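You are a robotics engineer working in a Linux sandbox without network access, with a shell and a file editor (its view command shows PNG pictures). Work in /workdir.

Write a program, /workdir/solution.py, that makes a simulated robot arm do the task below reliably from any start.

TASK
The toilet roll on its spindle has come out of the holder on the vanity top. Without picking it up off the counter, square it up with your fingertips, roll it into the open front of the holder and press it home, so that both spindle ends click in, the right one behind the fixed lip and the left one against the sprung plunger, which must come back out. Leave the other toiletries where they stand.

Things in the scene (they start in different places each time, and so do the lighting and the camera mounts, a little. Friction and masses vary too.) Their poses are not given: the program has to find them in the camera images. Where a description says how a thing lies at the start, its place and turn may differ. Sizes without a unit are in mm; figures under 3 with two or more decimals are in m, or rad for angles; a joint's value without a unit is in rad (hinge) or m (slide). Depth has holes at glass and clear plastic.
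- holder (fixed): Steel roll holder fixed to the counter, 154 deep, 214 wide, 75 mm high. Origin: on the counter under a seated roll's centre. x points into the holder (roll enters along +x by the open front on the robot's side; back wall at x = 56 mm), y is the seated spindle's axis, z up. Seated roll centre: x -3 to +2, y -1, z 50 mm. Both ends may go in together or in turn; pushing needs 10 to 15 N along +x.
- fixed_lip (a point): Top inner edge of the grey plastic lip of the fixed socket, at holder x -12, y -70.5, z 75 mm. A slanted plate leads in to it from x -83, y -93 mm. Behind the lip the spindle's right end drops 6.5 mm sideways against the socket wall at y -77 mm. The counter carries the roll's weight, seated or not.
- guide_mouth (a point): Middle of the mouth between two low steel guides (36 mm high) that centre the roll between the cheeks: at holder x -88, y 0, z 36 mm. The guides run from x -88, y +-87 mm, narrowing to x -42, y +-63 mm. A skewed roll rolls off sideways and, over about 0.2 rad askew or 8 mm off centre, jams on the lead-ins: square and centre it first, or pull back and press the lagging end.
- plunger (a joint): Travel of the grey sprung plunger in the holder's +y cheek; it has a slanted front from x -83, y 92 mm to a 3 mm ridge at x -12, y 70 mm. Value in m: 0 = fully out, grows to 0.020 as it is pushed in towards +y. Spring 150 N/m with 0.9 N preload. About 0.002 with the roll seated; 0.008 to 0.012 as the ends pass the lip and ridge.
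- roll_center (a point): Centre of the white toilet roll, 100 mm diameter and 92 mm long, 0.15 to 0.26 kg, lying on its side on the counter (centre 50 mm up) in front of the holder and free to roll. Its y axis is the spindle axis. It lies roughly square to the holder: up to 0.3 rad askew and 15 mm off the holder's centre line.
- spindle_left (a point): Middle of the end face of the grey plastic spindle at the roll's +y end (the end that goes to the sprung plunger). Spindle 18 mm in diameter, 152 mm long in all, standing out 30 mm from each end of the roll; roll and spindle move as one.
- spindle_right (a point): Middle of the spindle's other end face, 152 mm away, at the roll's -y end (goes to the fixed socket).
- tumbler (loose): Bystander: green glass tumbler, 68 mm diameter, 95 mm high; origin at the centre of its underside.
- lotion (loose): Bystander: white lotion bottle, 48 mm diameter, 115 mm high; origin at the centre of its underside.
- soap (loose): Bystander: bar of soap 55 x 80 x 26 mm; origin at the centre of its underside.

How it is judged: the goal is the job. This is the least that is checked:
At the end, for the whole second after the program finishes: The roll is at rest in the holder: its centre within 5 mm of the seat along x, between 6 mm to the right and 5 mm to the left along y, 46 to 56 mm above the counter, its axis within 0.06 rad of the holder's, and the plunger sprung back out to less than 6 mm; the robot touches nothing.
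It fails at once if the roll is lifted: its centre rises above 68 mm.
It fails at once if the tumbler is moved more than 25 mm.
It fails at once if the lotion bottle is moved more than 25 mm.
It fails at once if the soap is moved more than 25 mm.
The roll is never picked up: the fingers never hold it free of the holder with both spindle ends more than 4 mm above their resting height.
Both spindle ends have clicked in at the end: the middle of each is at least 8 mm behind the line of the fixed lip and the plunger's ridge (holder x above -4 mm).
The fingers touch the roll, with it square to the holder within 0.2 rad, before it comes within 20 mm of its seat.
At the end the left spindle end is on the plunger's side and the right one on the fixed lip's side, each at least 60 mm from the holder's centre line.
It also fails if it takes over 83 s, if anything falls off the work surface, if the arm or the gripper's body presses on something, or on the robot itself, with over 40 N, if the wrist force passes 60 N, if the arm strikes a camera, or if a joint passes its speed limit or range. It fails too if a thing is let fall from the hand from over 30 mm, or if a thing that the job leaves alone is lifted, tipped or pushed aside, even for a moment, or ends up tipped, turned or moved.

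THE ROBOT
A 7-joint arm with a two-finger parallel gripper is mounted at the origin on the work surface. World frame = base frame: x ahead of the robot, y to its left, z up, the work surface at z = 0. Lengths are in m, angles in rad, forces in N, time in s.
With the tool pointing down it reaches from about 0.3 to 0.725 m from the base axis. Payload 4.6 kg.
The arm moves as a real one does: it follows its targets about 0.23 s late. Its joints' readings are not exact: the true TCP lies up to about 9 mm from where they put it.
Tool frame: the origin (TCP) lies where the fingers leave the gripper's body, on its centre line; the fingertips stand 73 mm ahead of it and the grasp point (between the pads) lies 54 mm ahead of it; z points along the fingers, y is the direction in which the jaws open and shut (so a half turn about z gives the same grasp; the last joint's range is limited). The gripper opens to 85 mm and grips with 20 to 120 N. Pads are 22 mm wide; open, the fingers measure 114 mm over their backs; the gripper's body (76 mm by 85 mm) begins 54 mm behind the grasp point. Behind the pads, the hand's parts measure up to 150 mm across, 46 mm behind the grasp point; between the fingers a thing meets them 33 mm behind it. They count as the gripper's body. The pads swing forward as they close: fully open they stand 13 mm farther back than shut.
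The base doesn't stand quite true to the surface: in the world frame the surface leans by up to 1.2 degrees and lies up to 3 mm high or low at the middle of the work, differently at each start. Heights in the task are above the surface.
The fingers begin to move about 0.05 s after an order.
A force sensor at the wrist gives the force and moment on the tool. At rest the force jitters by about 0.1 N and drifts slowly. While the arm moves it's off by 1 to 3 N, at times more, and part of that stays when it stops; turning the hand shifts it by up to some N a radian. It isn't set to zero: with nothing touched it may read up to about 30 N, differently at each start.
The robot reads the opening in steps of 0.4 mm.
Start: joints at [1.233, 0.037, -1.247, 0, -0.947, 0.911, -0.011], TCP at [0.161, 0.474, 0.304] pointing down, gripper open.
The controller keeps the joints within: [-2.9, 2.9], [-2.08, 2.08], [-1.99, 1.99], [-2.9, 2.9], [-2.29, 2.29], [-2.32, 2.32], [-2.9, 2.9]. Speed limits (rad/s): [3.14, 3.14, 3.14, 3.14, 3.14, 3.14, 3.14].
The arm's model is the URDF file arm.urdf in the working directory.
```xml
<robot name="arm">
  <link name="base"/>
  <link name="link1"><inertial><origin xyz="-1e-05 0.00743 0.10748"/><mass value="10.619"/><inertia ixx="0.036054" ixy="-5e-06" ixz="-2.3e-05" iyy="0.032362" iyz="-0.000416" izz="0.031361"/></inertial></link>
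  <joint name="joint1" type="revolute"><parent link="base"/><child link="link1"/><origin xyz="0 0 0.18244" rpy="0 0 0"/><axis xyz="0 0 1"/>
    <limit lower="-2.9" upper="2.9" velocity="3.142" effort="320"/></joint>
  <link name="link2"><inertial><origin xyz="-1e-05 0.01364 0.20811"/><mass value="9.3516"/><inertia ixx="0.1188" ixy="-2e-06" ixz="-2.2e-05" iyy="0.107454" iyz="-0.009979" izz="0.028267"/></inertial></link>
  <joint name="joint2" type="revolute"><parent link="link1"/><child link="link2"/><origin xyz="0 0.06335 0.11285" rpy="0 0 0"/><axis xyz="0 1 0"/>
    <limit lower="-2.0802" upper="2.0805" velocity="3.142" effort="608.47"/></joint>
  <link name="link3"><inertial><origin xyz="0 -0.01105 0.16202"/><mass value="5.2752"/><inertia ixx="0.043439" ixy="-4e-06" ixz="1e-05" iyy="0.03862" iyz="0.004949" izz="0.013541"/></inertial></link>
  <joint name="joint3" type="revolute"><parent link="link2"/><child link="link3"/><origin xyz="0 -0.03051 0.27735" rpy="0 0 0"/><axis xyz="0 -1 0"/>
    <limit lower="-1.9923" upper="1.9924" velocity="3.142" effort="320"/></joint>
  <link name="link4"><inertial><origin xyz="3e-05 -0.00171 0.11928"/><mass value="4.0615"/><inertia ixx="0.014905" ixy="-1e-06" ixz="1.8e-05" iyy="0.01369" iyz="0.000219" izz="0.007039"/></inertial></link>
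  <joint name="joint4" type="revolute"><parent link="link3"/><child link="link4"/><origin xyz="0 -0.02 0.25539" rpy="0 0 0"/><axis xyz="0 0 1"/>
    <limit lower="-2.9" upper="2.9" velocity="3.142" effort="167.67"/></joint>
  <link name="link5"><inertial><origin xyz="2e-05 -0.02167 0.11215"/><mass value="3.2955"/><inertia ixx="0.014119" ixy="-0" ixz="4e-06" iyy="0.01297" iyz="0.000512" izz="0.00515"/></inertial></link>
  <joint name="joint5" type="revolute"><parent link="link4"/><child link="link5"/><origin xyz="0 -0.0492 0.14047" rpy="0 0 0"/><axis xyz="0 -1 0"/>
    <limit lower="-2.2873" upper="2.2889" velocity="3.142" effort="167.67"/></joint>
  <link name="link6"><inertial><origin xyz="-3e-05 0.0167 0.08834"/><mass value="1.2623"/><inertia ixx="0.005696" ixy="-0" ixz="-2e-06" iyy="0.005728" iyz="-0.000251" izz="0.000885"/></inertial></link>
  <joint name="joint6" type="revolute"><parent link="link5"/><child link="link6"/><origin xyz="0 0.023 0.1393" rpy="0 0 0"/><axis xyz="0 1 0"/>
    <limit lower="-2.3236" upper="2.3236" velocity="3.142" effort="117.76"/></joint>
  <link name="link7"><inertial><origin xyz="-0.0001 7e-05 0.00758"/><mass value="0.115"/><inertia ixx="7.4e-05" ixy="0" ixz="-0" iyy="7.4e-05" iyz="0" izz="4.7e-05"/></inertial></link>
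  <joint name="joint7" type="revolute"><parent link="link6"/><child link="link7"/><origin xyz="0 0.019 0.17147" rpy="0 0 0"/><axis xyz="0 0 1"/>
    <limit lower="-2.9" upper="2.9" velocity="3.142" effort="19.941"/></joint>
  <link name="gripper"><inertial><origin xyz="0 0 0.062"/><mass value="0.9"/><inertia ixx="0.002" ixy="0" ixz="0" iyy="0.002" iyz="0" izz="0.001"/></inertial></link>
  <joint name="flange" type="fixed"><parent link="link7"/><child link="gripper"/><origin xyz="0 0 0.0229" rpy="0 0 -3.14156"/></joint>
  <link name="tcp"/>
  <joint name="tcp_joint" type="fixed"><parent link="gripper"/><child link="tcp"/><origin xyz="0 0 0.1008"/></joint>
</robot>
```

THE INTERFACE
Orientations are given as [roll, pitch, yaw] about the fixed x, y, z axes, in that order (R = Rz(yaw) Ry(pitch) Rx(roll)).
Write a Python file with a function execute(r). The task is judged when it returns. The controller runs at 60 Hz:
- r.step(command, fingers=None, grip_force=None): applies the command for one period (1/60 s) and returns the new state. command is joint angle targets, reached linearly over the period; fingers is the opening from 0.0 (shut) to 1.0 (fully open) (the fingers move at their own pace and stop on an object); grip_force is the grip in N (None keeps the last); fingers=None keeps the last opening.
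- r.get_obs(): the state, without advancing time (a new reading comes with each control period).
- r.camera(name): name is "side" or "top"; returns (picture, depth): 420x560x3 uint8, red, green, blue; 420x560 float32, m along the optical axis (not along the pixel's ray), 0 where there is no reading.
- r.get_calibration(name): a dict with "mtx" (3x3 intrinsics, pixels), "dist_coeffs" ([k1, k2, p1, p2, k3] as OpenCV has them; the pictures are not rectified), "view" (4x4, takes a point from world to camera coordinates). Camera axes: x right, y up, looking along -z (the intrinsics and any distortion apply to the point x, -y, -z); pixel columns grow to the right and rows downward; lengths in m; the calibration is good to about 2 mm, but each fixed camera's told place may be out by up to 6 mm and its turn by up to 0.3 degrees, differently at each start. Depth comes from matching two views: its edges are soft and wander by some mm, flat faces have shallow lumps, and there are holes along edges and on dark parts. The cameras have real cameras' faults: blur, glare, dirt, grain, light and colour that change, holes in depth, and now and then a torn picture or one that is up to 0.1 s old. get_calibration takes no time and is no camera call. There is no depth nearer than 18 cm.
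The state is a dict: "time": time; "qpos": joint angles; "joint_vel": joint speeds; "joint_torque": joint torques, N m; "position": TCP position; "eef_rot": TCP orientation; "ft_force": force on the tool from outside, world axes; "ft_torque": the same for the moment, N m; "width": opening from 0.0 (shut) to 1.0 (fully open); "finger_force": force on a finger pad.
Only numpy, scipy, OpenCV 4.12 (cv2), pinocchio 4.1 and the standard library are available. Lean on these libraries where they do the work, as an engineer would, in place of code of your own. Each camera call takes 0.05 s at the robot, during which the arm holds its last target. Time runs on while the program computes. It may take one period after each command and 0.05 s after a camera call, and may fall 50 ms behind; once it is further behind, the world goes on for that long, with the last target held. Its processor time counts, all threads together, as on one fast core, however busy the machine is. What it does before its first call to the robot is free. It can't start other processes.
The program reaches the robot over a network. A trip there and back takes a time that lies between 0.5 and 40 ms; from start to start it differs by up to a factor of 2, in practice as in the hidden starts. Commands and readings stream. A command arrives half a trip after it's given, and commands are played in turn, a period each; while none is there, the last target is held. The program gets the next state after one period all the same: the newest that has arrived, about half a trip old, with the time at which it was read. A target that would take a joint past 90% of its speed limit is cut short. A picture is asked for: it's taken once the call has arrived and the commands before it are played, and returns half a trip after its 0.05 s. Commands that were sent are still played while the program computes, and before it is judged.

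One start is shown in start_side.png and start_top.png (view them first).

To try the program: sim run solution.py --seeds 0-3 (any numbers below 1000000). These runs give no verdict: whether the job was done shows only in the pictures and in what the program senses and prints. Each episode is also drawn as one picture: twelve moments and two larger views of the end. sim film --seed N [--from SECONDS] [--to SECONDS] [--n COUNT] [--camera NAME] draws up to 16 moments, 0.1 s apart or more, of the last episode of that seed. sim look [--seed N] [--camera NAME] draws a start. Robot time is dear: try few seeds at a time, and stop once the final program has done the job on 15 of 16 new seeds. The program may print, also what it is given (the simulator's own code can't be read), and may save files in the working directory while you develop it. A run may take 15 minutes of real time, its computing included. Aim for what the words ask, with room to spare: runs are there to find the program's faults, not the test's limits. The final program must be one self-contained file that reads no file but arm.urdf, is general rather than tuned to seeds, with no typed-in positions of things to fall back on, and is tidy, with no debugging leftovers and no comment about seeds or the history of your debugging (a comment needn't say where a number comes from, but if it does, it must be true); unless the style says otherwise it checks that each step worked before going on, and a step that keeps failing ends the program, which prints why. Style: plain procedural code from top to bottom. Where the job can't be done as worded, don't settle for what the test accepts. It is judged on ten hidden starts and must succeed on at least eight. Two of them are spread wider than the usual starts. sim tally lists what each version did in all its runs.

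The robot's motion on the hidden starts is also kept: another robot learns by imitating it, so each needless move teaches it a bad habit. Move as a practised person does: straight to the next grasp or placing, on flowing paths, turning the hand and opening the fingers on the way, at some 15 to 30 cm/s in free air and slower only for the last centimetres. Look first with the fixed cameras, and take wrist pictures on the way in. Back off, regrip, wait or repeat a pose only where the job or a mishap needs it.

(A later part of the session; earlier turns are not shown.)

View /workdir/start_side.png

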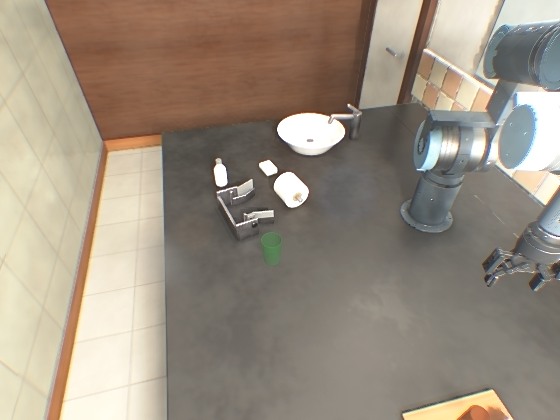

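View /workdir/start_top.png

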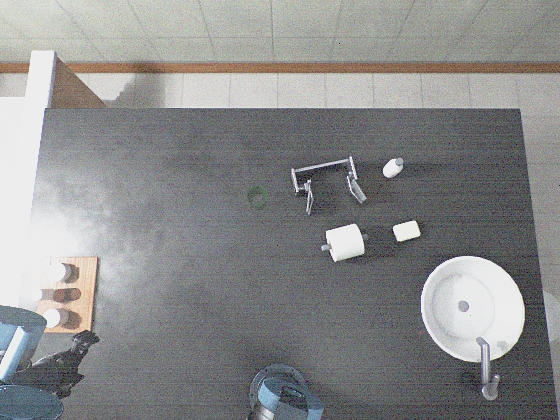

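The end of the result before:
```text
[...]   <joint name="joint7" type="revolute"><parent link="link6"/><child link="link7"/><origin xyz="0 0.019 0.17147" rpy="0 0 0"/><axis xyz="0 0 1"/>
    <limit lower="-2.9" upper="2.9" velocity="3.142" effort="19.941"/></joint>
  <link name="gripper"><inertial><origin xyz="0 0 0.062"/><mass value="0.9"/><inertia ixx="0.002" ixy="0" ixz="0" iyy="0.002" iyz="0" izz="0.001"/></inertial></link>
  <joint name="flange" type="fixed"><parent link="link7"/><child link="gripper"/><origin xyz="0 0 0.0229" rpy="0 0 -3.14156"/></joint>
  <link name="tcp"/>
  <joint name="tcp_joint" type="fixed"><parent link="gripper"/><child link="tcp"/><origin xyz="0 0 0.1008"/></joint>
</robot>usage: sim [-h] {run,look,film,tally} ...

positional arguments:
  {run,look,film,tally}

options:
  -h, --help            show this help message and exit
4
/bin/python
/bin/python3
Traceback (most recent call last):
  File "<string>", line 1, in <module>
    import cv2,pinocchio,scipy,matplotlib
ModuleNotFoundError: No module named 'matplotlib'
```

```bash
cd /workdir; sim run --help; sim look --help; sim film --help; mkdir -p data; cat > grab.py <<'E'
import numpy as np, pickle, time, os
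def execute(r):
    d={'obs':r.get_obs()}
    for c in ('top','side'):
        d[c+'_cal']=r.get_calibration(c)
        d[c]=[r.camera(c) for i in range(8)]
    n=len(os.listdir('data'))
    k=int(abs(d['top_cal']['view'][0][3])*1e6)
    pickle.dump(d,open(f'data/g{k}.pkl','wb'))
    print(k,d['obs'],d['top_cal'],d['side_cal'], r.get_obs()['time'])
E
sim run grab.py --seeds 0-7; ls data pics
```

```text
usage: sim run [-h] [--seeds SEEDS] [--film] program

positional arguments:
  program

options:
  -h, --help     show this help message and exit
  --seeds SEEDS
  --film
usage: sim look [-h] [--seed SEED] [--camera CAMERA]

options:
  -h, --help       show this help message and exit
  --seed SEED
  --camera CAMERA
usage: sim film [-h] [--seed SEED] [--from START] [--to STOP] [--n N]
                [--camera CAMERA]

options:
  -h, --help       show this help message and exit
  --seed SEED
  --from START
  --to STOP
  --n N
  --camera CAMERA
seed 0: ran (2.15 s)
  peaks (forces smoothed over 0.04 s; joint_speed as a share of its limit): {'wrist_N': 0.03, 'joint_speed': 0.0}
  printed:
    2563 {'time': 0.0, 'qpos': array([ 1.23269252e+00,  3.71216193e-02, -1.24719580e+00,  6.26811411e-05,
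           -9.47189119e-01,  9.10676010e-01, -1.12844891e-02]), 'joint_vel': array([-3.11696104e-03, -2.24558309e-03, -2.63779061e-03, -7.34563246e-05,
            1.45412632e-03,  5.28418178e-03,  6.95279010e-04]), 'joint_torque': array([-1.70349503e-01, -5.60041256e+01,  4.82878038e+01, -3.04358071e+00,
            7.11845328e+00,  1.55971273e-03,  2.78298792e-02]), 'position': array([0.16044931, 0.47341244, 0.30365393]), 'eef_rot': array([-3.14152589e+00,  5.89176011e-04,  1.24396086e+00]), 'ft_force': array([  6.35625834,  12.24592806, -20.51379149]), 'ft_torque': array([ 0.29453766, -0.37779171, -0.1355999 ]), 'finger_force': 0.0, 'width': 1.0006557377049181} {'mtx': array([[361.9,   0. , 279.5],
           [  0. , 361.9, 209.5],
           [  0. ,   0. ,   1. ]]), 'dist_coeffs': array([-0.,  0.,  0.,  0.,  0.]), 'view': array([[ 0.01092425, -0.99988485, -0.01053309, -0.00256323],
           [ 0.98548057,  0.00898078,  0.16955059, -0.55694627],
           [-0.16943647, -0.01223237,  0.9854652 , -1.13687574],
           [ 0.        ,  0.        ,  0.        ,  1.        ]])} {'mtx': array([[349.5625,   0.    , 278.275 ],
           [  0.    , 349.5625, 225.8625],
           [  0.    ,   0.    ,   1.    ]]), 'dist_coeffs': array([0.0319, 0.    , 0.    , 0.    , 0.    ]), 'view': array([[-9.71881631e-01,  2.35466772e-01,  1.22297181e-03,
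             5.39362662e-01],
           [-1.67610970e-01, -6.95438220e-01,  6.98764800e-01,
             4.14343739e-02],
           [ 1.65386393e-01,  6.78911689e-01,  7.15350445e-01,
            -1.30312078e+00],
           [ 0.00000000e+00,  0.00000000e+00,  0.00000000e+00,
             1.00000000e+00]])} 0.85
seed 1: ran (2.14 s)
  peaks (forces smoothed over 0.04 s; joint_speed as a share of its limit): {'wrist_N': 0.07, 'joint_speed': 0.0}
  printed:
    14564 {'time': 0.0, 'qpos': array([ 1.23270835e+00,  3.71827854e-02, -1.24720943e+00,  5.44019334e-05,
           -9.47190857e-01,  9.10705283e-01, -1.13040747e-02]), 'joint_vel': array([-0.00271283, -0.0001571 ,  0.00331765,  0.00282687,  0.0017152 ,
            0.00220428,  0.00147265]), 'joint_torque': array([-8.63956432e-01, -4.97041065e+01,  4.82044149e+01, -2.52445467e+00,
            7.31652719e+00, -4.65485285e-02,  2.72223817e-02]), 'position': array([0.16044078, 0.47340213, 0.30361655]), 'eef_rot': array([-3.14153263e+00,  6.95068550e-04,  1.24399394e+00]), 'ft_force': array([  1.83168857, -11.6535817 ,  -5.28919684]), 'ft_torque': array([-0.12710695,  0.03671099, -0.13646464]), 'finger_force': 0.0, 'width': 1.0006557377049181} {'mtx': array([[361.9,   0. , 279.5],
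           [  0. , 361.9, 209.5],
           [  0. ,   0. ,   1. ]]), 'dist_coeffs': array([-0.,  0.,  0.,  0.,  0.]), 'view': array([[ 0.01460196, -0.99951056,  0.02766611, -0.01456437],
           [ 0.98722369,  0.01880213,  0.15822725, -0.56005157],
           [-0.15866999,  0.02500221,  0.98701506, -1.12256954],
           [ 0.        ,  0.        ,  0.        ,  1.        ]])} {'mtx': array([[349.5625,   0.    , 278.275 ],
           [  0.    , 349.5625, 225.8625],
           [  0.    ,   0.    ,   1.    ]]), 'dist_coeffs': array([0.0319, 0.    , 0.    , 0.    , 0.    ]), 'view': array([[-0.96130787,  0.27510081,  0.01437766,  0.5160229 ],
           [-0.1814152 , -0.67148392,  0.71846912,  0.04078887],
           [ 0.2073058 ,  0.68806169,  0.69541025, -1.32181441],
           [ 0.        ,  0.        ,  0.        ,  1.        ]])} 0.8417
seed 2: ran (2.16 s)
  peaks (forces smoothed over 0.04 s; joint_speed as a share of its limit): {'wrist_N': 0.03, 'joint_speed': 0.0}
  printed:
    29849 {'time': 0.0, 'qpos': array([ 1.23271507e+00,  3.71881607e-02, -1.24702771e+00,  6.14044148e-05,
           -9.47196525e-01,  9.10710205e-01, -1.12974965e-02]), 'joint_vel': array([ 0.00202054,  0.00115072,  0.00250012, -0.00177342,  0.00082479,
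           -0.00010235,  0.00049365]), 'joint_torque': array([-3.80609979e-03, -5.10861825e+01,  5.26484369e+01, -3.01860998e+00,
            5.29597693e+00,  1.69417060e-02, -4.82813849e-03]), 'position': array([0.16045   , 0.47344685, 0.30370215]), 'eef_rot': array([-3.14152779e+00,  5.29245642e-04,  1.24399605e+00]), 'ft_force': array([ -0.47497995,  -4.45785676, -17.59884095]), 'ft_torque': array([ 0.15043164,  0.24404101, -0.06679948]), 'finger_force': 0.0, 'width': 1.0006557377049181} {'mtx': array([[361.9,   0. , 279.5],
           [  0. , 361.9, 209.5],
           [  0. ,   0. ,   1. ]]), 'dist_coeffs': array([-0.,  0.,  0.,  0.,  0.]), 'view': array([[ 0.00244267, -0.99900395, -0.04455486,  0.02984973],
           [ 0.98496317, -0.00529321,  0.17268332, -0.54979915],
           [-0.17274716, -0.0443067 ,  0.98396917, -1.1152758 ],
           [ 0.        ,  0.        ,  0.        ,  1.        ]])} {'mtx': array([[349.5625,   0.    , 278.275 ],
           [  0.    , 349.5625, 225.8625],
           [  0.    ,   0.    ,   1.    ]]), 'dist_coeffs': array([0.0319, 0.    , 0.    , 0.    , 0.    ]), 'view': array([[-0.9732748 ,  0.22932467,  0.01209819,  0.53207874],
           [-0.15574207, -0.69786464,  0.6990918 ,  0.03538725],
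           [ 0.1687619 ,  0.67852423,  0.71492957, -1.3112076 ],
           [ 0.        ,  0.        ,  0.        ,  1.        ]])} 0.8583
seed 3: ran (2.14 s)
  peaks (forces smoothed over 0.04 s; joint_speed as a share of its limit): {'wrist_N': 0.03, 'joint_speed': 0.0}
  printed:
    9995 {'time': 0.0, 'qpos': array([ 1.23269833e+00,  3.71858580e-02, -1.24703618e+00,  5.67173010e-05,
           -9.47172193e-01,  9.10697178e-01, -1.12941445e-02]), 'joint_vel': array([ 0.0003936 ,  0.00148949,  0.00010571, -0.00155804, -0.00020182,
           -0.00198149,  0.00013307]), 'joint_torque': array([ 9.22068034e-01, -5.09216541e+01,  5.26428116e+01, -2.32116924e+00,
            7.11060413e+00,  2.43917432e-02,  3.35046679e-02]), 'position': array([0.16046326, 0.47345374, 0.30370186]), 'eef_rot': array([-3.14153264e+00,  4.98115741e-04,  1.24397463e+00]), 'ft_force': array([ 5.77381651, -0.02552914,  0.53468332]), 'ft_torque': array([ 0.00190726, -0.07780119, -0.04531556]), 'finger_force': 0.0, 'width': 1.0006557377049181} {'mtx': array([[361.9,   0. , 279.5],
           [  0. , 361.9, 209.5],
           [  0. ,   0. ,   1. ]]), 'dist_coeffs': array([-0.,  0.,  0.,  0.,  0.]), 'view': array([[ 0.01496432, -0.99984102, -0.00969602, -0.00999596],
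           [ 0.98873217,  0.01335216,  0.14909865, -0.53555975],
           [-0.14894548, -0.01181793,  0.98877479, -1.15528685],
           [ 0.        ,  0.        ,  0.        ,  1.        ]])} {'mtx': array([[349.5625,   0.    , 278.275 ],
           [  0.    , 349.5625, 225.8625],
           [  0.    ,   0.    ,   1.    ]]), 'dist_coeffs': array([0.0319, 0.    , 0.    , 0.    , 0.    ]), 'view': array([[-0.96440033,  0.26424551, -0.01031069,  0.51686376],
           [-0.19696738, -0.69175064,  0.69475529,  0.08316228],
           [ 0.17645353,  0.6720531 ,  0.71917229, -1.31086123],
           [ 0.        ,  0.        ,  0.        ,  1.        ]])} 0.8417
seed 4: ran (2.14 s)
  peaks (forces smoothed over 0.04 s; joint_speed as a share of its limit): {'wrist_N': 0.04, 'joint_speed': 0.0}
  printed:
    9270 {'time': 0.0, 'qpos': array([ 1.23270844e+00,  3.71397694e-02, -1.24703380e+00,  6.95163773e-05,
           -9.47188882e-01,  9.10699249e-01, -1.13160824e-02]), 'joint_vel': array([-0.00084516, -0.00236868, -0.0005778 ,  0.00078258,  0.00157121,
           -0.00028602, -0.00011684]), 'joint_torque': array([-5.91986100e-01, -5.48919259e+01,  5.25346089e+01, -2.50794554e+00,
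            7.29205725e+00, -2.14208097e-02, -1.20980487e-02]), 'position': array([0.16045147, 0.47345074, 0.30372414]), 'eef_rot': array([-3.14152069e+00,  4.68268612e-04,  1.24401031e+00]), 'ft_force': array([-14.36710549,  -1.19953137,  -4.34704333]), 'ft_torque': array([ 0.01630919,  0.44919068, -0.15088547]), 'finger_force': 0.0, 'width': 1.0006557377049181} {'mtx': array([[361.9,   0. , 279.5],
           [  0. , 361.9, 209.5],
           [  0. ,   0. ,   1. ]]), 'dist_coeffs': array([-0.,  0.,  0.,  0.,  0.]), 'view': array([[-2.70517483e-02, -9.99633726e-01, -7.85097518e-04,
             9.27092398e-03],
           [ 9.87057622e-01, -2.68355911e-02,  1.58104720e-01,
            -5.74633926e-01],
           [-1.58067879e-01,  3.50207260e-03,  9.87422038e-01,
            -1.14646100e+00],
           [ 0.00000000e+00,  0.00000000e+00,  0.00000000e+00,
             1.00000000e+00]])} {'mtx': array([[349.5625,   0.    , 278.275 ],
           [  0.    , 349.5625, 225.8625],
           [  0.    ,   0.    ,   1.    ]]), 'dist_coeffs': array([0.0319, 0.    , 0.    , 0.    , 0.    ]), 'view': array([[-0.97605402,  0.21752114,  0.00176289,  0.55436458],
           [-0.15230673, -0.68916727,  0.70841452,  0.04581578],
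           [ 0.15531006,  0.69118234,  0.70579442, -1.298595  ],
           [ 0.        ,  0.        ,  0.        ,  1.        ]])} 0.8417
seed 5: ran (2.14 s)
  peaks (forces smoothed over 0.04 s; joint_speed as a share of its limit): {'wrist_N': 0.07, 'joint_speed': 0.0}
  printed:
    2807 {'time': 0.0, 'qpos': array([ 1.23270803e+00,  3.71777295e-02, -1.24720874e+00,  4.57408728e-05,
           -9.47180566e-01,  9.10682806e-01, -1.13193798e-02]), 'joint_vel': array([-0.00152308, -0.0028352 ,  0.00087935, -0.00022605,  0.00095596,
           -0.00437035, -0.00174549]), 'joint_torque': array([-2.07496777e-01, -5.12344999e+01,  4.83165381e+01, -3.11129408e+00,
            7.04805437e+00,  1.48500593e-02,  4.00532106e-02]), 'position': array([0.16044771, 0.47341101, 0.3036206 ]), 'eef_rot': array([-3.14154136e+00,  6.56646549e-04,  1.24400646e+00]), 'ft_force': array([  2.81441453, -14.40807925,  -2.81282872]), 'ft_torque': array([-0.85924147, -0.28137543,  0.59191482]), 'finger_force': 0.0, 'width': 1.0006557377049181} {'mtx': array([[361.9,   0. , 279.5],
           [  0. , 361.9, 209.5],
           [  0. ,   0. ,   1. ]]), 'dist_coeffs': array([-0.,  0.,  0.,  0.,  0.]), 'view': array([[-0.00688177, -0.99991109, -0.01142164, -0.00280709],
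           [ 0.98705988, -0.00862232,  0.16012013, -0.5510604 ],
           [-0.16020438, -0.01017193,  0.98703145, -1.15114168],
           [ 0.        ,  0.        ,  0.        ,  1.        ]])} {'mtx': array([[349.5625,   0.    , 278.275 ],
           [  0.    , 349.5625, 225.8625],
           [  0.    ,   0.    ,   1.    ]]), 'dist_coeffs': array([0.0319, 0.    , 0.    , 0.    , 0.    ]), 'view': array([[-0.96022937,  0.27911931, -0.00720938,  0.51266778],
           [-0.20689945, -0.69396504,  0.68964132,  0.06267992],
           [ 0.18748915,  0.66370546,  0.72411524, -1.32203201],
           [ 0.        ,  0.        ,  0.        ,  1.        ]])} 0.8417
seed 6: ran (2.15 s)
  peaks (forces smoothed over 0.04 s; joint_speed as a share of its limit): {'wrist_N': 0.06, 'joint_speed': 0.0}
  printed:
    16947 {'time': 0.0, 'qpos': array([ 1.23269646e+00,  3.71225357e-02, -1.24703529e+00,  5.80479854e-05,
           -9.47203996e-01,  9.10710846e-01, -1.13017863e-02]), 'joint_vel': array([ 0.00020632, -0.00260558, -0.00030679,  0.00038563,  0.00136114,
           -0.00024946,  0.0003876 ]), 'joint_torque': array([-7.57716269e-01, -5.52092276e+01,  5.25858772e+01, -3.13741907e+00,
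            7.21473631e+00, -2.32228644e-02,  6.24775010e-03]), 'position': array([0.1604582 , 0.47343812, 0.30373045]), 'eef_rot': array([-3.14153157e+00,  4.79357789e-04,  1.24398079e+00]), 'ft_force': array([-6.40441331, 16.28700386,  1.81545359]), 'ft_torque': array([0.43389151, 0.15628326, 0.12915186]), 'finger_force': 0.0, 'width': 1.0006557377049181} {'mtx': array([[361.9,   0. , 279.5],
           [  0. , 361.9, 209.5],
           [  0. ,   0. ,   1. ]]), 'dist_coeffs': array([-0.,  0.,  0.,  0.,  0.]), 'view': array([[ 0.01843347, -0.99977392,  0.01059818, -0.01694793],
           [ 0.9843716 ,  0.02000421,  0.17496397, -0.57167042],
           [-0.17513642,  0.00720735,  0.98451779, -1.11444108],
           [ 0.        ,  0.        ,  0.        ,  1.        ]])} {'mtx': array([[349.5625,   0.    , 278.275 ],
           [  0.    , 349.5625, 225.8625],
           [  0.    ,   0.    ,   1.    ]]), 'dist_coeffs': array([0.0319, 0.    , 0.    , 0.    , 0.    ]), 'view': array([[-0.97012243,  0.24239075,  0.0104499 ,  0.53041109],
           [-0.16432934, -0.68816375,  0.70670116,  0.06529672],
           [ 0.17848906,  0.68386942,  0.707435  , -1.31722471],
           [ 0.        ,  0.        ,  0.        ,  1.        ]])} 0.85
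seed 7: ran (2.14 s)
  peaks (forces smoothed over 0.04 s; joint_speed as a share of its limit): {'wrist_N': 0.05, 'joint_speed': 0.0}
  printed:
    5761 {'time': 0.0, 'qpos': array([ 1.23269194e+00,  3.71250537e-02, -1.24721132e+00,  4.00647376e-05,
           -9.47182175e-01,  9.10685955e-01, -1.13026320e-02]), 'joint_vel': array([ 0.00010276, -0.00076088,  0.00218063, -0.00173973,  0.00094192,
            0.0007471 , -0.00114929]), 'joint_torque': array([ 3.29449022e-01, -5.65608640e+01,  4.82773371e+01, -2.93913160e+00,
            5.24650949e+00, -4.23844201e-03,  2.99733300e-02]), 'position': array([0.16045655, 0.47340515, 0.30364553]), 'eef_rot': array([-3.14154733e+00,  6.11377835e-04,  1.24397202e+00]), 'ft_force': array([  3.42112317, -11.4403409 ,   1.2702783 ]), 'ft_torque': array([-0.2486306 , -0.0696277 ,  0.01859742]), 'finger_force': 0.0, 'width': 1.0006557377049181} {'mtx': array([[361.9,   0. , 279.5],
           [  0. , 361.9, 209.5],
           [  0. ,   0. ,   1. ]]), 'dist_coeffs': array([-0.,  0.,  0.,  0.,  0.]), 'view': array([[ 0.02963686, -0.99918153, -0.02753057,  0.0057614 ],
           [ 0.98005567,  0.02363298,  0.19731289, -0.55891368],
           [-0.19650076, -0.03282923,  0.97995392, -1.11349995],
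           [ 0.        ,  0.        ,  0.        ,  1.        ]])} {'mtx': array([[349.5625,   0.    , 278.275 ],
           [  0.    , 349.5625, 225.8625],
           [  0.    ,   0.    ,   1.    ]]), 'dist_coeffs': array([0.0319, 0.    , 0.    , 0.    , 0.    ]), 'view': array([[-0.96472742,  0.26207566, -0.02484673,  0.52383521],
           [-0.20762734, -0.69946414,  0.68384267,  0.07854694],
           [ 0.16183912,  0.66488064,  0.72920631, -1.29109795],
           [ 0.        ,  0.        ,  0.        ,  1.        ]])} 0.8417
8 run
data:
g14564.pkl
g16947.pkl
g2563.pkl
g2807.pkl
g29849.pkl
g5761.pkl
g9270.pkl
g9995.pkl

pics:
```

```bash
cd /workdir; i=0; for k in 2563 14564 29849 9995 9270 2807 16947 5761; do mv data/g$k.pkl data/s$i.pkl; i=$((i+1)); done
cat > v1.py <<'E'
import numpy as np,pickle,cv2
for c,box in (('top',(220,110,460,320)),('side',(170,130,350,290))):
    ims=[]
    for s in range(8):
        d=pickle.load(open(f'data/s{s}.pkl','rb'))
        im=np.median([f[0] for f in d[c]],0).astype(np.uint8)[box[1]:box[3],box[0]:box[2],::-1]
        ims.append(cv2.resize(im,(480,420),interpolation=cv2.INTER_CUBIC))
    cv2.imwrite(f'pics/all_{c}.png',np.vstack([np.hstack(ims[:4]),np.hstack(ims[4:])]))
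E
python v1.py; ls . pics
```

View /workdir/pics/all_top.png

View /workdir/pics/all_side.png

```text
.:
arm.urdf
data
grab.py
pics
start_side.png
start_top.png
v1.py

pics:
all_side.png
all_top.png
```

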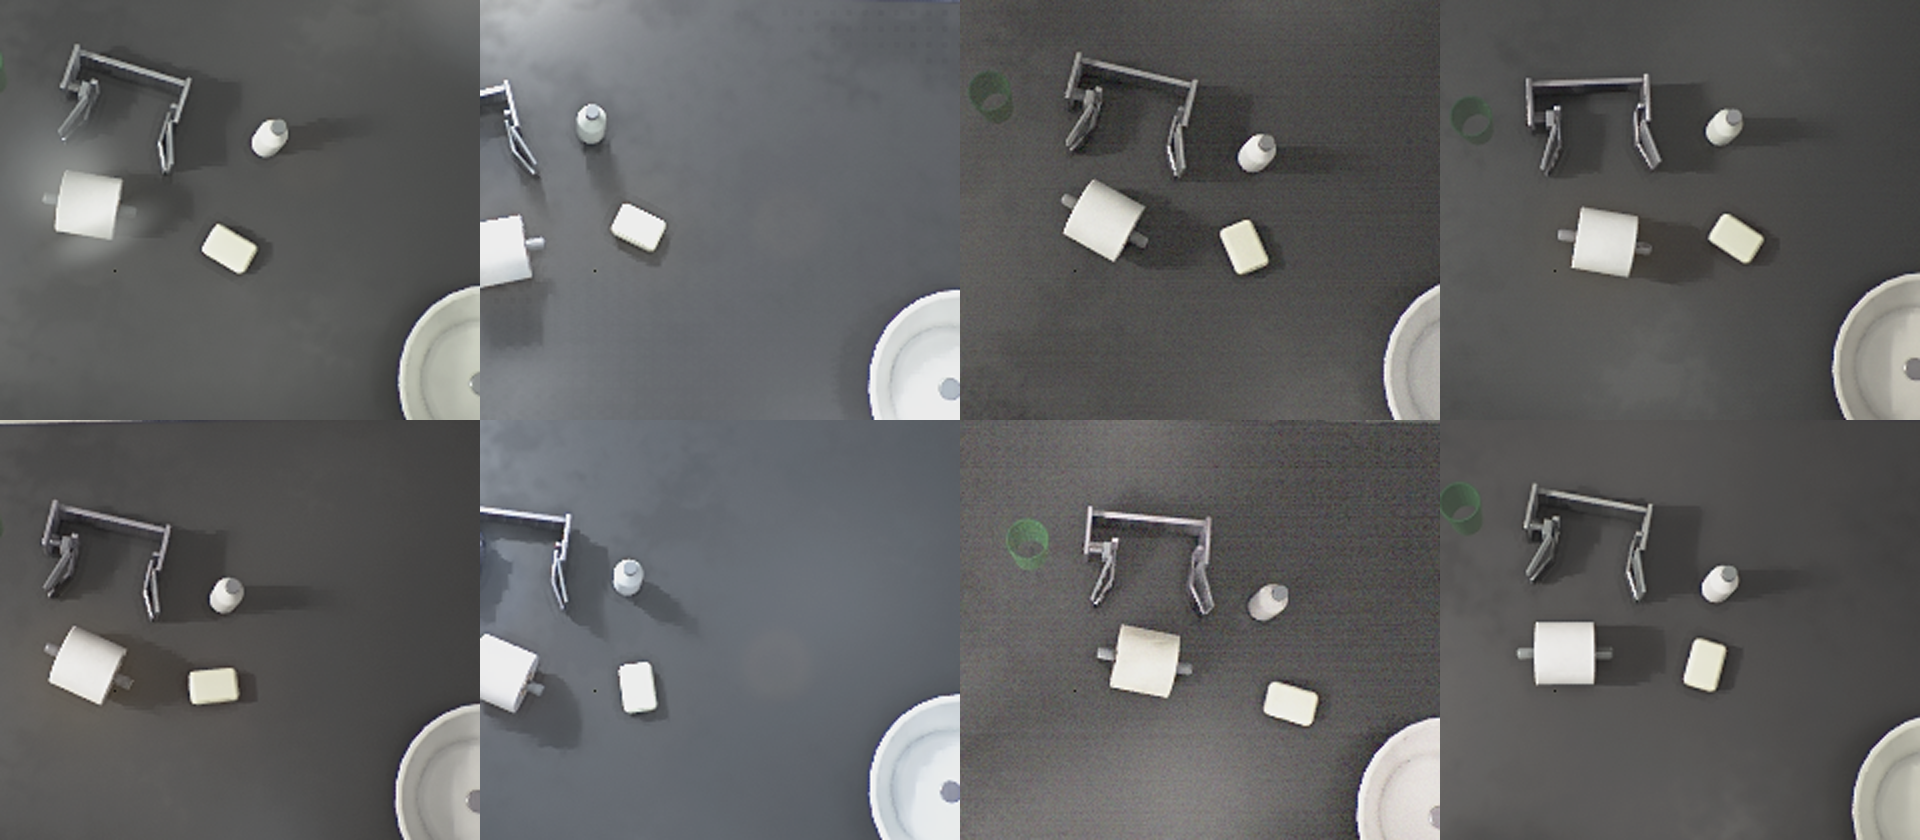

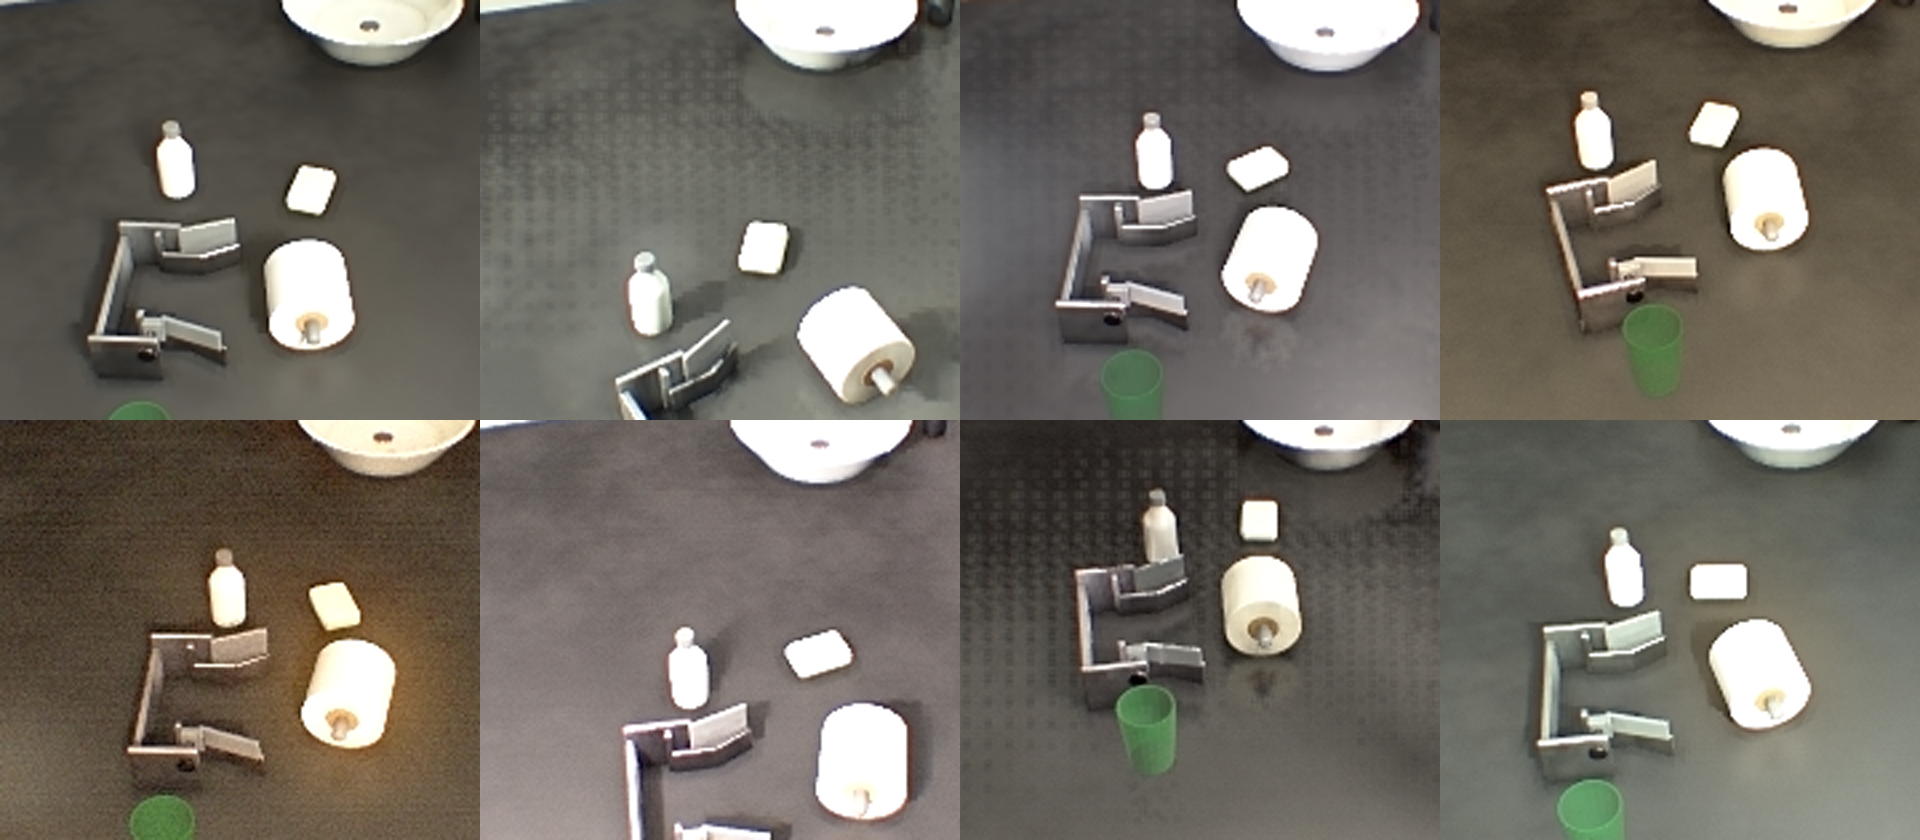

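```bash
cd /workdir; cat > lib0.py <<'E'
import numpy as np,pickle,cv2,warnings
warnings.simplefilter('ignore')
def load(s): return pickle.load(open(f'data/s{s}.pkl','rb'))
def cloud(cal,D):
    v,u=np.mgrid[:420,:560]
    n=cv2.undistortPoints(np.stack([u,v],-1).reshape(-1,1,2).astype(float),cal['mtx'],cal['dist_coeffs']).reshape(420,560,2)
    P=np.stack([n[...,0]*D,-n[...,1]*D,-D],-1)
    T=np.linalg.inv(cal['view'])
    return P@T[:3,:3].T+T[:3,3]
def med(fr):
    D=np.array([f[1] for f in fr]);D[D==0]=np.nan
    return np.nanmedian(D,0)
def plane(P):
    m=(P[...,0]>.25)&(P[...,0]<.85)&(abs(P[...,1])<.4)&(abs(P[...,2])<.03)
    Q=P[m]
    for t in (.02,.008,.005,.004):
        A=np.c_[Q[:,:2],np.ones(len(Q))];c=np.linalg.lstsq(A,Q[:,2],rcond=None)[0];e=Q[:,2]-A@c;sd=e.std();Q=Q[abs(e)<t]
    return c,sd
E
cat > v2.py <<'E'
from lib0 import *
for c in ('top','side'):
    ims=[]
    for s in range(8):
        d=load(s);P=cloud(d[c+'_cal'],med(d[c]));k,sd=plane(P)
        P1=cloud(d[c+'_cal'],med(d[c][:1]))
        print(c,s,k.round(4),(k@[.55,0,1]).round(4),sd.round(4),np.nanmedian(abs(P1-P)[...,2]),np.linalg.inv(d[c+'_cal']['view'])[:3,3].round(3))
        if s in(0,2,3,6):
          col=[]
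          box=(220,115,340,255) if c=='top' else (190,160,310,300)
          for PP in (P,P1):
            H=PP[...,2]-PP[...,:2]@k[:2]-k[2]
            im=cv2.applyColorMap(np.clip(np.nan_to_num(H+.01)/.12*255,0,255).astype(np.uint8),cv2.COLORMAP_TURBO);im[np.isnan(H)]=0
            col.append(cv2.resize(im[box[1]:box[3],box[0]:box[2]],None,fx=4,fy=4,interpolation=0))
          ims.append(np.vstack(col))
    cv2.imwrite(f'pics/d_{c}.png',np.hstack(ims))
E
python v2.py
```

View /workdir/pics/d_top.png

View /workdir/pics/d_side.png

```text
top 0 [-0.0028  0.011   0.0087] 0.0071 0.0018 0.0026185130677802704 [ 0.356 -0.011  1.215]
top 1 [-0.0172  0.0037  0.0085] -0.001 0.0018 0.002505030834123456 [0.375 0.024 1.197]
top 2 [ 0.0038  0.0147 -0.0042] -0.0021 0.0018 0.002516409802913344 [ 0.349 -0.023  1.194]
top 3 [ 0.0177  0.0011 -0.0072] 0.0025 0.0018 0.0025860747707013854 [ 0.358 -0.016  1.222]
top 4 [-0.0129 -0.0021  0.0016] -0.0055 0.0019 0.0027493071732743735 [ 0.386 -0.002  1.223]
top 5 [-0.0007  0.0168 -0.004 ] -0.0044 0.0019 0.0027144745466149978 [ 0.359 -0.019  1.224]
top 6 [-0.0132  0.0002  0.0092] 0.002 0.0018 0.0024228420066063627 [0.368 0.003 1.197]
top 7 [ 0.0127  0.015  -0.0045] 0.0024 0.0018 0.0026005674043017013 [ 0.329 -0.018  1.202]
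side 0 [-0.0046  0.0126  0.0007] -0.0018 0.0016 0.0020315668251162933 [0.747 0.787 0.903]
side 1 [-0.0192 -0.002   0.0106] 0.0 0.0016 0.0017676529575678668 [0.777 0.795 0.882]
side 2 [ 0.0072  0.0148 -0.0078] -0.0039 0.0016 0.0019369996680325685 [0.745 0.792 0.906]
side 3 [ 0.0202  0.0012 -0.0097] 0.0013 0.0015 0.001873138761357085 [0.746 0.802 0.89 ]
side 4 [-0.0132 -0.0031  0.0062] -0.0011 0.0015 0.0019634147551973458 [0.75  0.809 0.883]
side 5 [ 0.001  0.019 -0.002] -0.0014 0.0016 0.0019475979120004983 [0.753 0.778 0.918]
side 6 [-0.0113  0.0027  0.0118] 0.0056 0.0016 0.0016905622401887088 [0.76  0.817 0.88 ]
side 7 [ 0.0098  0.0154 -0.0016] 0.0038 0.0015 0.0019022226798469655 [0.731 0.776 0.901]
```

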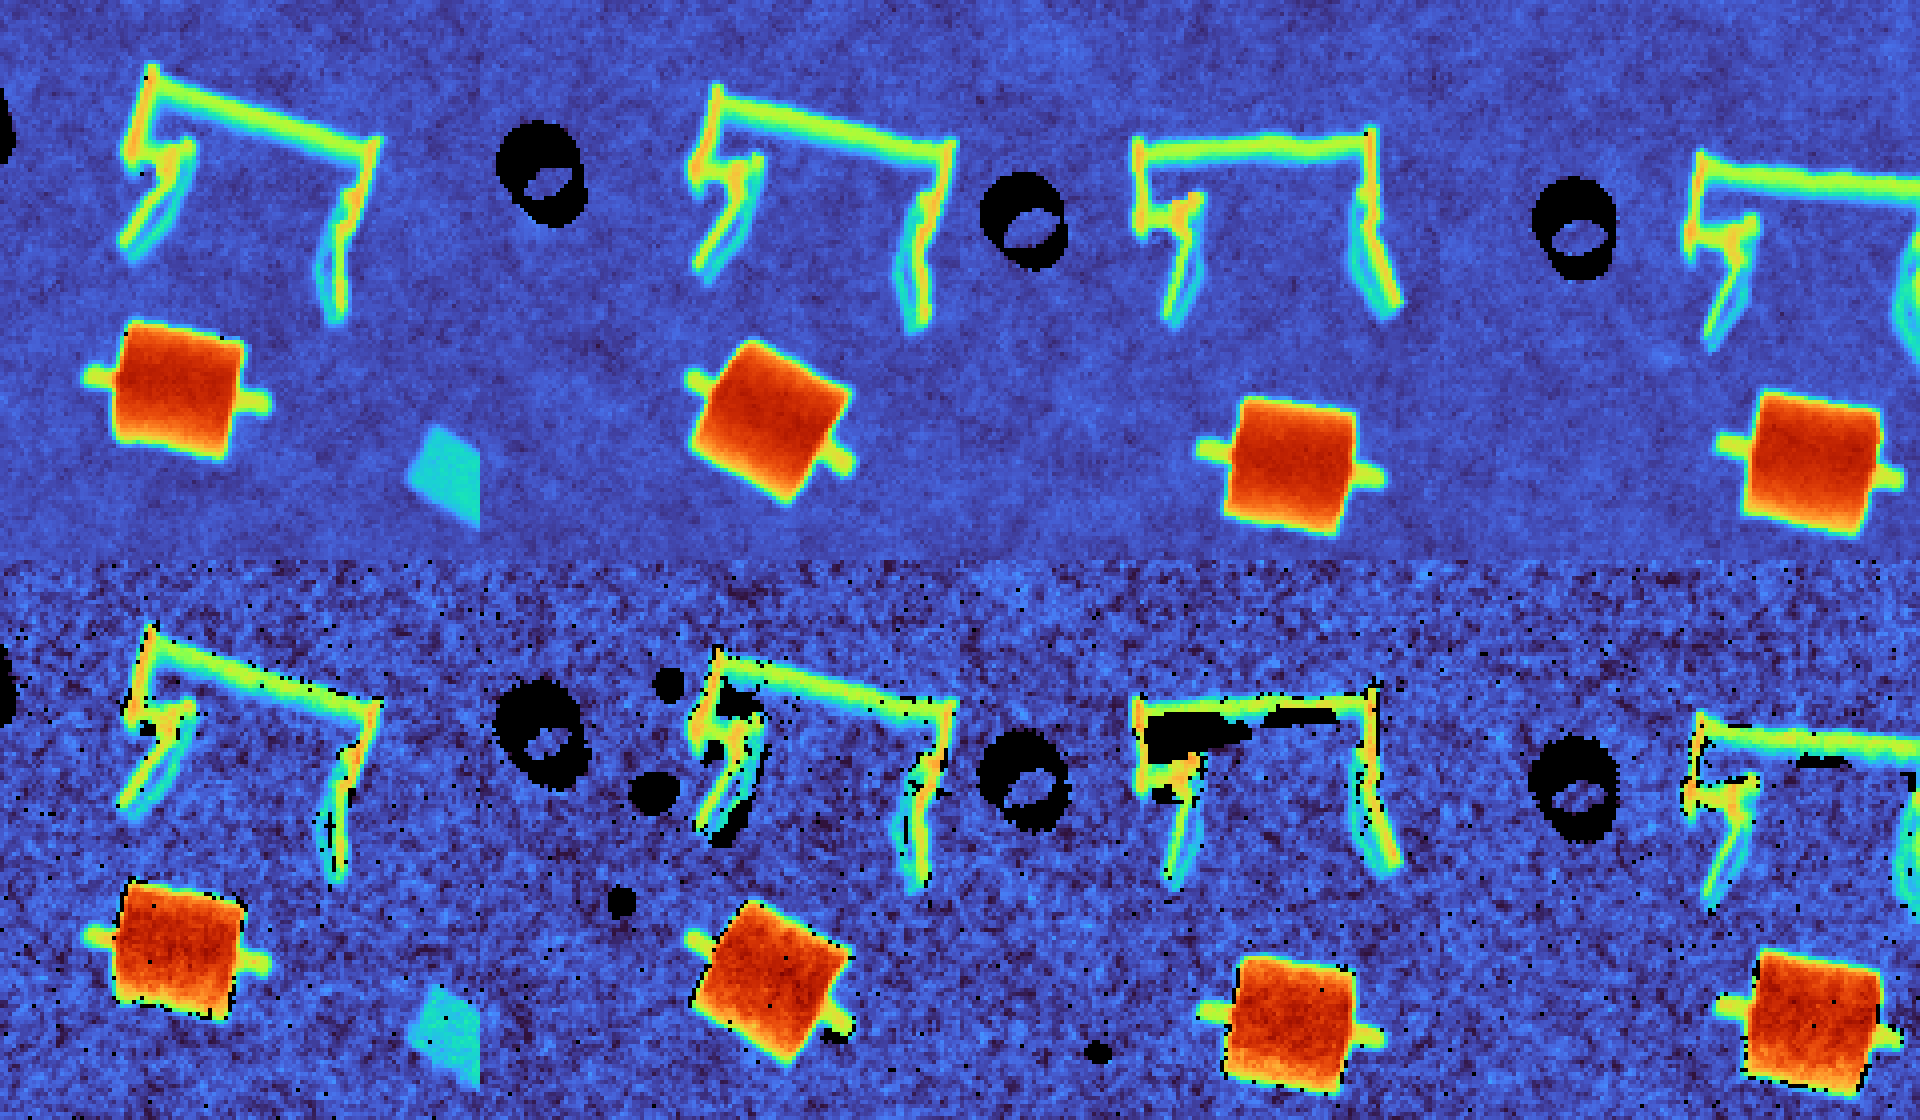

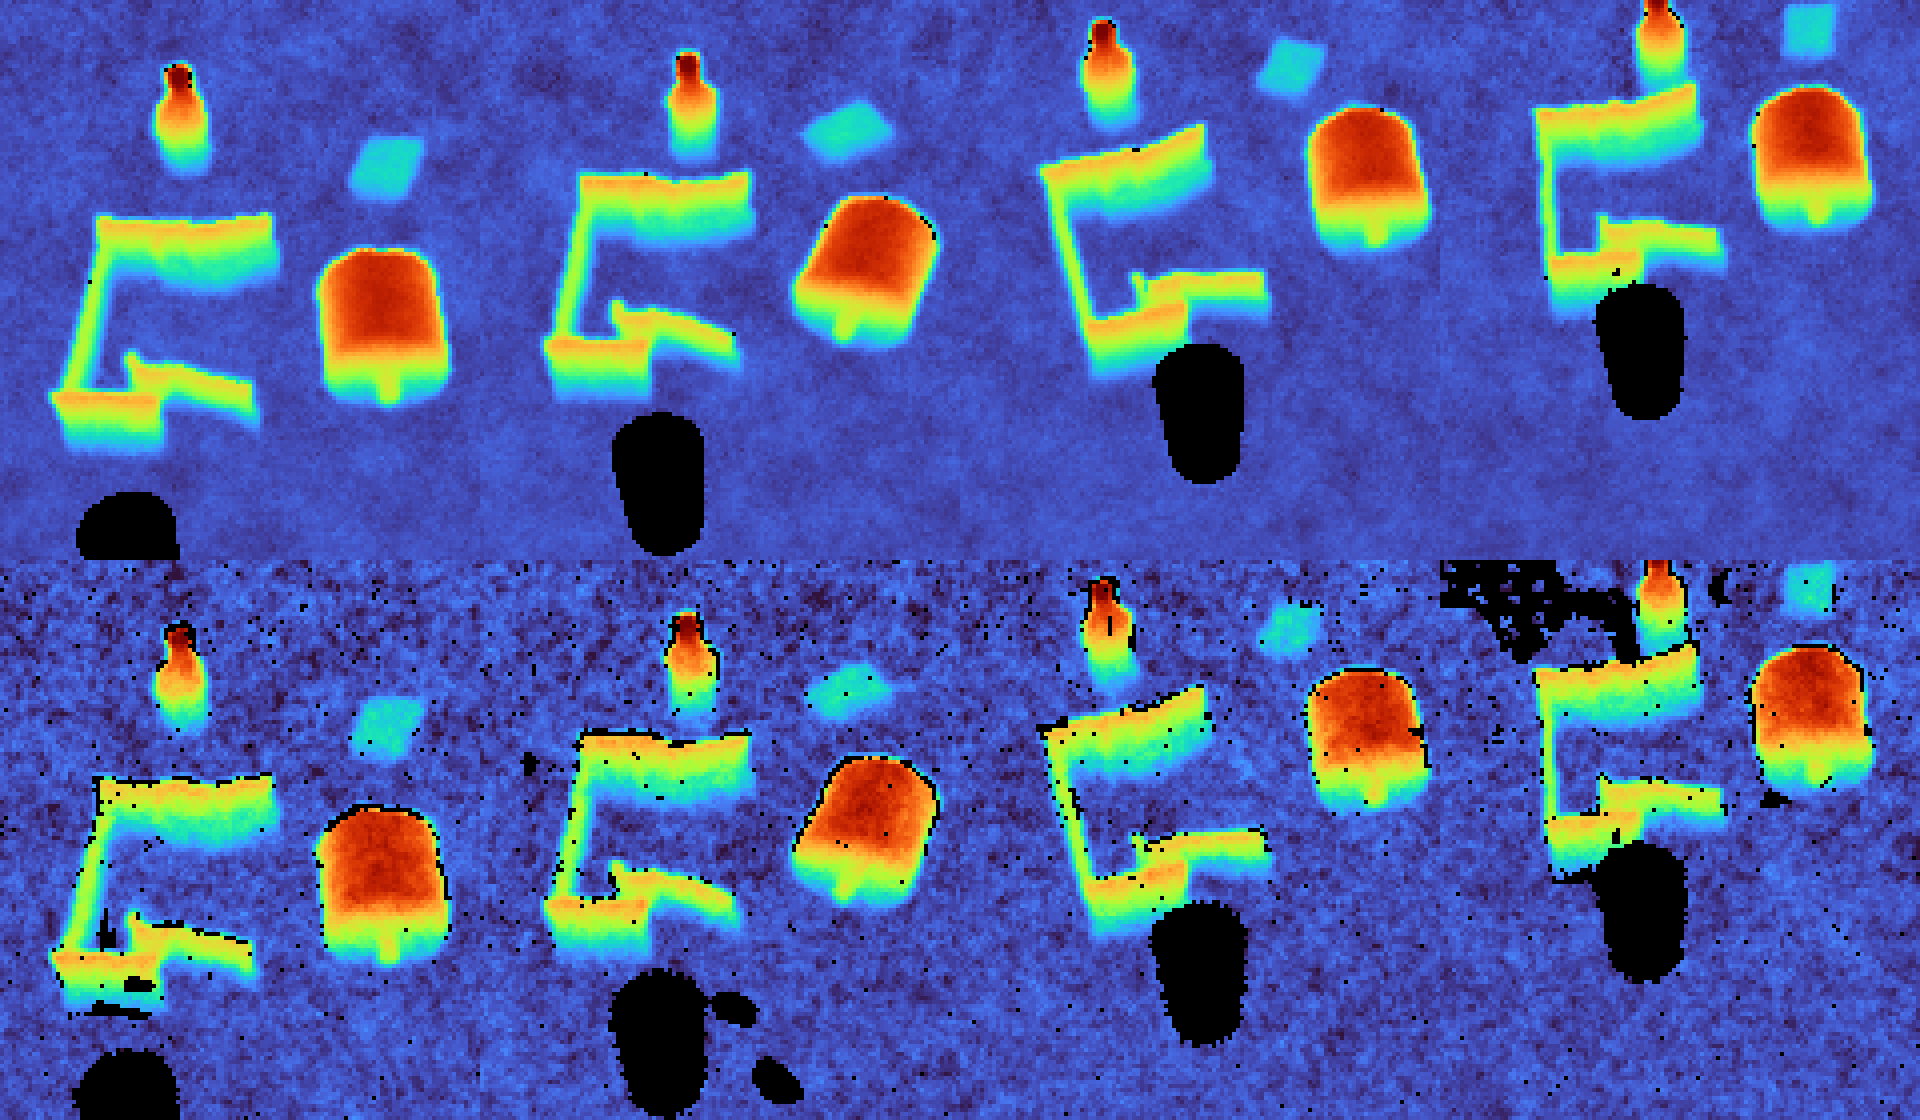

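```bash
cd /workdir; cat > v3.py <<'E'
from lib0 import *
from scipy.optimize import least_squares
from scipy import ndimage
W=np.array([(60,-80,60,110,4,60),(66,-81,-20,-81,4,75),(66,112,-20,112,4,75),(-12,-73,-83,-95,3,75),(-12,73,-83,95,3,75),(-12,78,15,78,5,75),
(-88,89,-42,65,2,36),(-88,-89,-42,-65,2,36),(-42,65,10,65,2,36),(-42,-65,10,-65,2,36),(0,80,0,110,8,58)])/1e3
def loc(P,p):
    c,s=np.cos(p[2]),np.sin(p[2]);d=P[:,:2]-p[:2]
    return np.c_[d@[c,s],d@[-s,c],P[:,2]]
def sdf(L):
    a=W[:,:2];b=W[:,2:4]-a;d=L[:,None,:2]-a
    t=np.clip((d*b).sum(-1)/(b*b).sum(-1),0,1)
    h=np.linalg.norm(d-t[...,None]*b,axis=-1)-W[:,4];v=L[:,2:]-W[:,5]
    return (np.hypot(np.maximum(h,0),np.maximum(v,0))+np.minimum(np.maximum(h,v),0)).min(1)
def rs(L):
    h=np.hypot(L[:,0],L[:,2]-.05);o=[]
    for R,l in((.05,.046),(.009,.076)):
        a=h-R;v=abs(L[:,1])-l;o.append(np.hypot(np.maximum(a,0),np.maximum(v,0))+np.minimum(np.maximum(a,v),0))
    return np.minimum(*o)
acc={'top':[],'side':[]};orth=[]
for s in range(8):
    d=load(s)
    for c in ('top','side'):
        P=cloud(d[c+'_cal'],med(d[c]));k,sd=plane(P);P[...,2]-=P[...,:2]@k[:2]+k[2]
        m=(P[...,2]>.02)&(P[...,2]<.12)&(P[...,0]>.3)&(P[...,0]<.9)&(abs(P[...,1])<.4)
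        if c=='top':
            lab,n=ndimage.label(m)
            for i in range(1,n+1):
                Q=P[lab==i]
                if len(Q)>500:
                    if np.median(Q[:,2])>.075: pr=np.r_[Q[:,:2].mean(0),0]
                    else: ph=np.r_[Q[:,:2].mean(0),0]
            pr[2]=ph[2]=np.arctan2(*(ph-pr)[1::-1])
        Q=P[m];Qh=Q[sdf(loc(Q,ph))<.03];Qr=Q[rs(loc(Q,pr))<.02]
        ph=least_squares(lambda p:sdf(loc(Qh,p)),ph,loss='cauchy',f_scale=.003,x_scale=[1,1,10]).x
        pr=least_squares(lambda p:rs(loc(Qr,p)),pr,loss='cauchy',f_scale=.002,x_scale=[1,1,10]).x
        print(s,c,ph.round(4),(loc(pr[None],ph)[0,:2]*1e3).round(1),(pr[2]-ph[2]).round(3))
        acc[c].append(loc(Qh,ph))
        if c=='top':
            y,x=np.meshgrid(np.arange(.15,-.15,-.0005),np.arange(.1,-.12,-.0005));cc,ss=np.cos(ph[2]),np.sin(ph[2])
            X=ph[0]+cc*x-ss*y;Y=ph[1]+ss*x+cc*y;Z=.075+k[0]*X+k[1]*Y+k[2]
            V=d['top_cal']['view'];C=np.stack([X,Y,Z],-1)@V[:3,:3].T+V[:3,3]
            orth.append(cv2.remap(np.median([f[0] for f in d[c]],0).astype(np.float32),(279.5-361.9*C[...,0]/C[...,2]).astype('f'),(209.5+361.9*C[...,1]/C[...,2]).astype('f'),cv2.INTER_CUBIC))
ims=[np.clip(np.mean(orth,0)*1.2,0,255).astype(np.uint8)[:440,:600].copy()]
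for c in acc:
    L=np.vstack(acc[c]);L=L[np.argsort(L[:,2])];im=np.zeros((440,600,3),np.uint8)
    col=cv2.applyColorMap(np.clip((L[:,2]-.02)/.06*255,0,255).astype(np.uint8)[:,None],cv2.COLORMAP_TURBO)[:,0]
    for p,cl in zip(L,col): cv2.circle(im,(int((.15-p[1])*2000),int((.1-p[0])*2000)),1,cl.tolist(),-1)
    ims.append(im)
for im in ims:
    for w in W: cv2.line(im,(int((.15-w[1])*2000),int((.1-w[0])*2000)),(int((.15-w[3])*2000),int((.1-w[2])*2000)),(255,0,255))
cv2.imwrite('pics/h.png',np.hstack(ims))
E
python v3.py
```

View /workdir/pics/h.png

```text
0 top [ 0.7172 -0.0116 -0.3076] [-181.3    9.8] 0.138
0 side [ 0.7166 -0.0118 -0.2865] [-182.7   12.8] 0.12
1 top [0.6646 0.2113 0.2742] [-199.1    0.7] -0.034
1 side [0.6665 0.2107 0.2872] [-200.    -4.6] -0.061
2 top [ 0.7003 -0.0629 -0.2536] [-191.2    4.2] -0.245
2 side [ 0.7007 -0.0607 -0.2453] [-191.5    7. ] -0.258
3 top [ 0.6734 -0.0643  0.0462] [-209.1   -2.4] -0.187
3 side [ 0.6755 -0.0564  0.0529] [-207.3   -0.7] -0.216
4 top [ 0.6868  0.0038 -0.2676] [-190.3   -6.8] -0.165
4 side [ 0.6874  0.0012 -0.2724] [-188.3   -9.4] -0.175
5 top [ 0.6723  0.1331 -0.1343] [-208.3   -4. ] -0.28
5 side [ 0.6724  0.1324 -0.1216] [-208.6   -2.7] -0.284
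6 top [ 0.683  -0.1263 -0.0774] [-176.6    2.3] -0.082
6 side [ 0.6811 -0.1193 -0.0725] [-173.5    4.9] -0.093
7 top [ 0.7014 -0.0311 -0.1613] [-200.2    9.2] 0.225
7 side [ 0.704  -0.0282 -0.1576] [-198.8   12.6] 0.202
```

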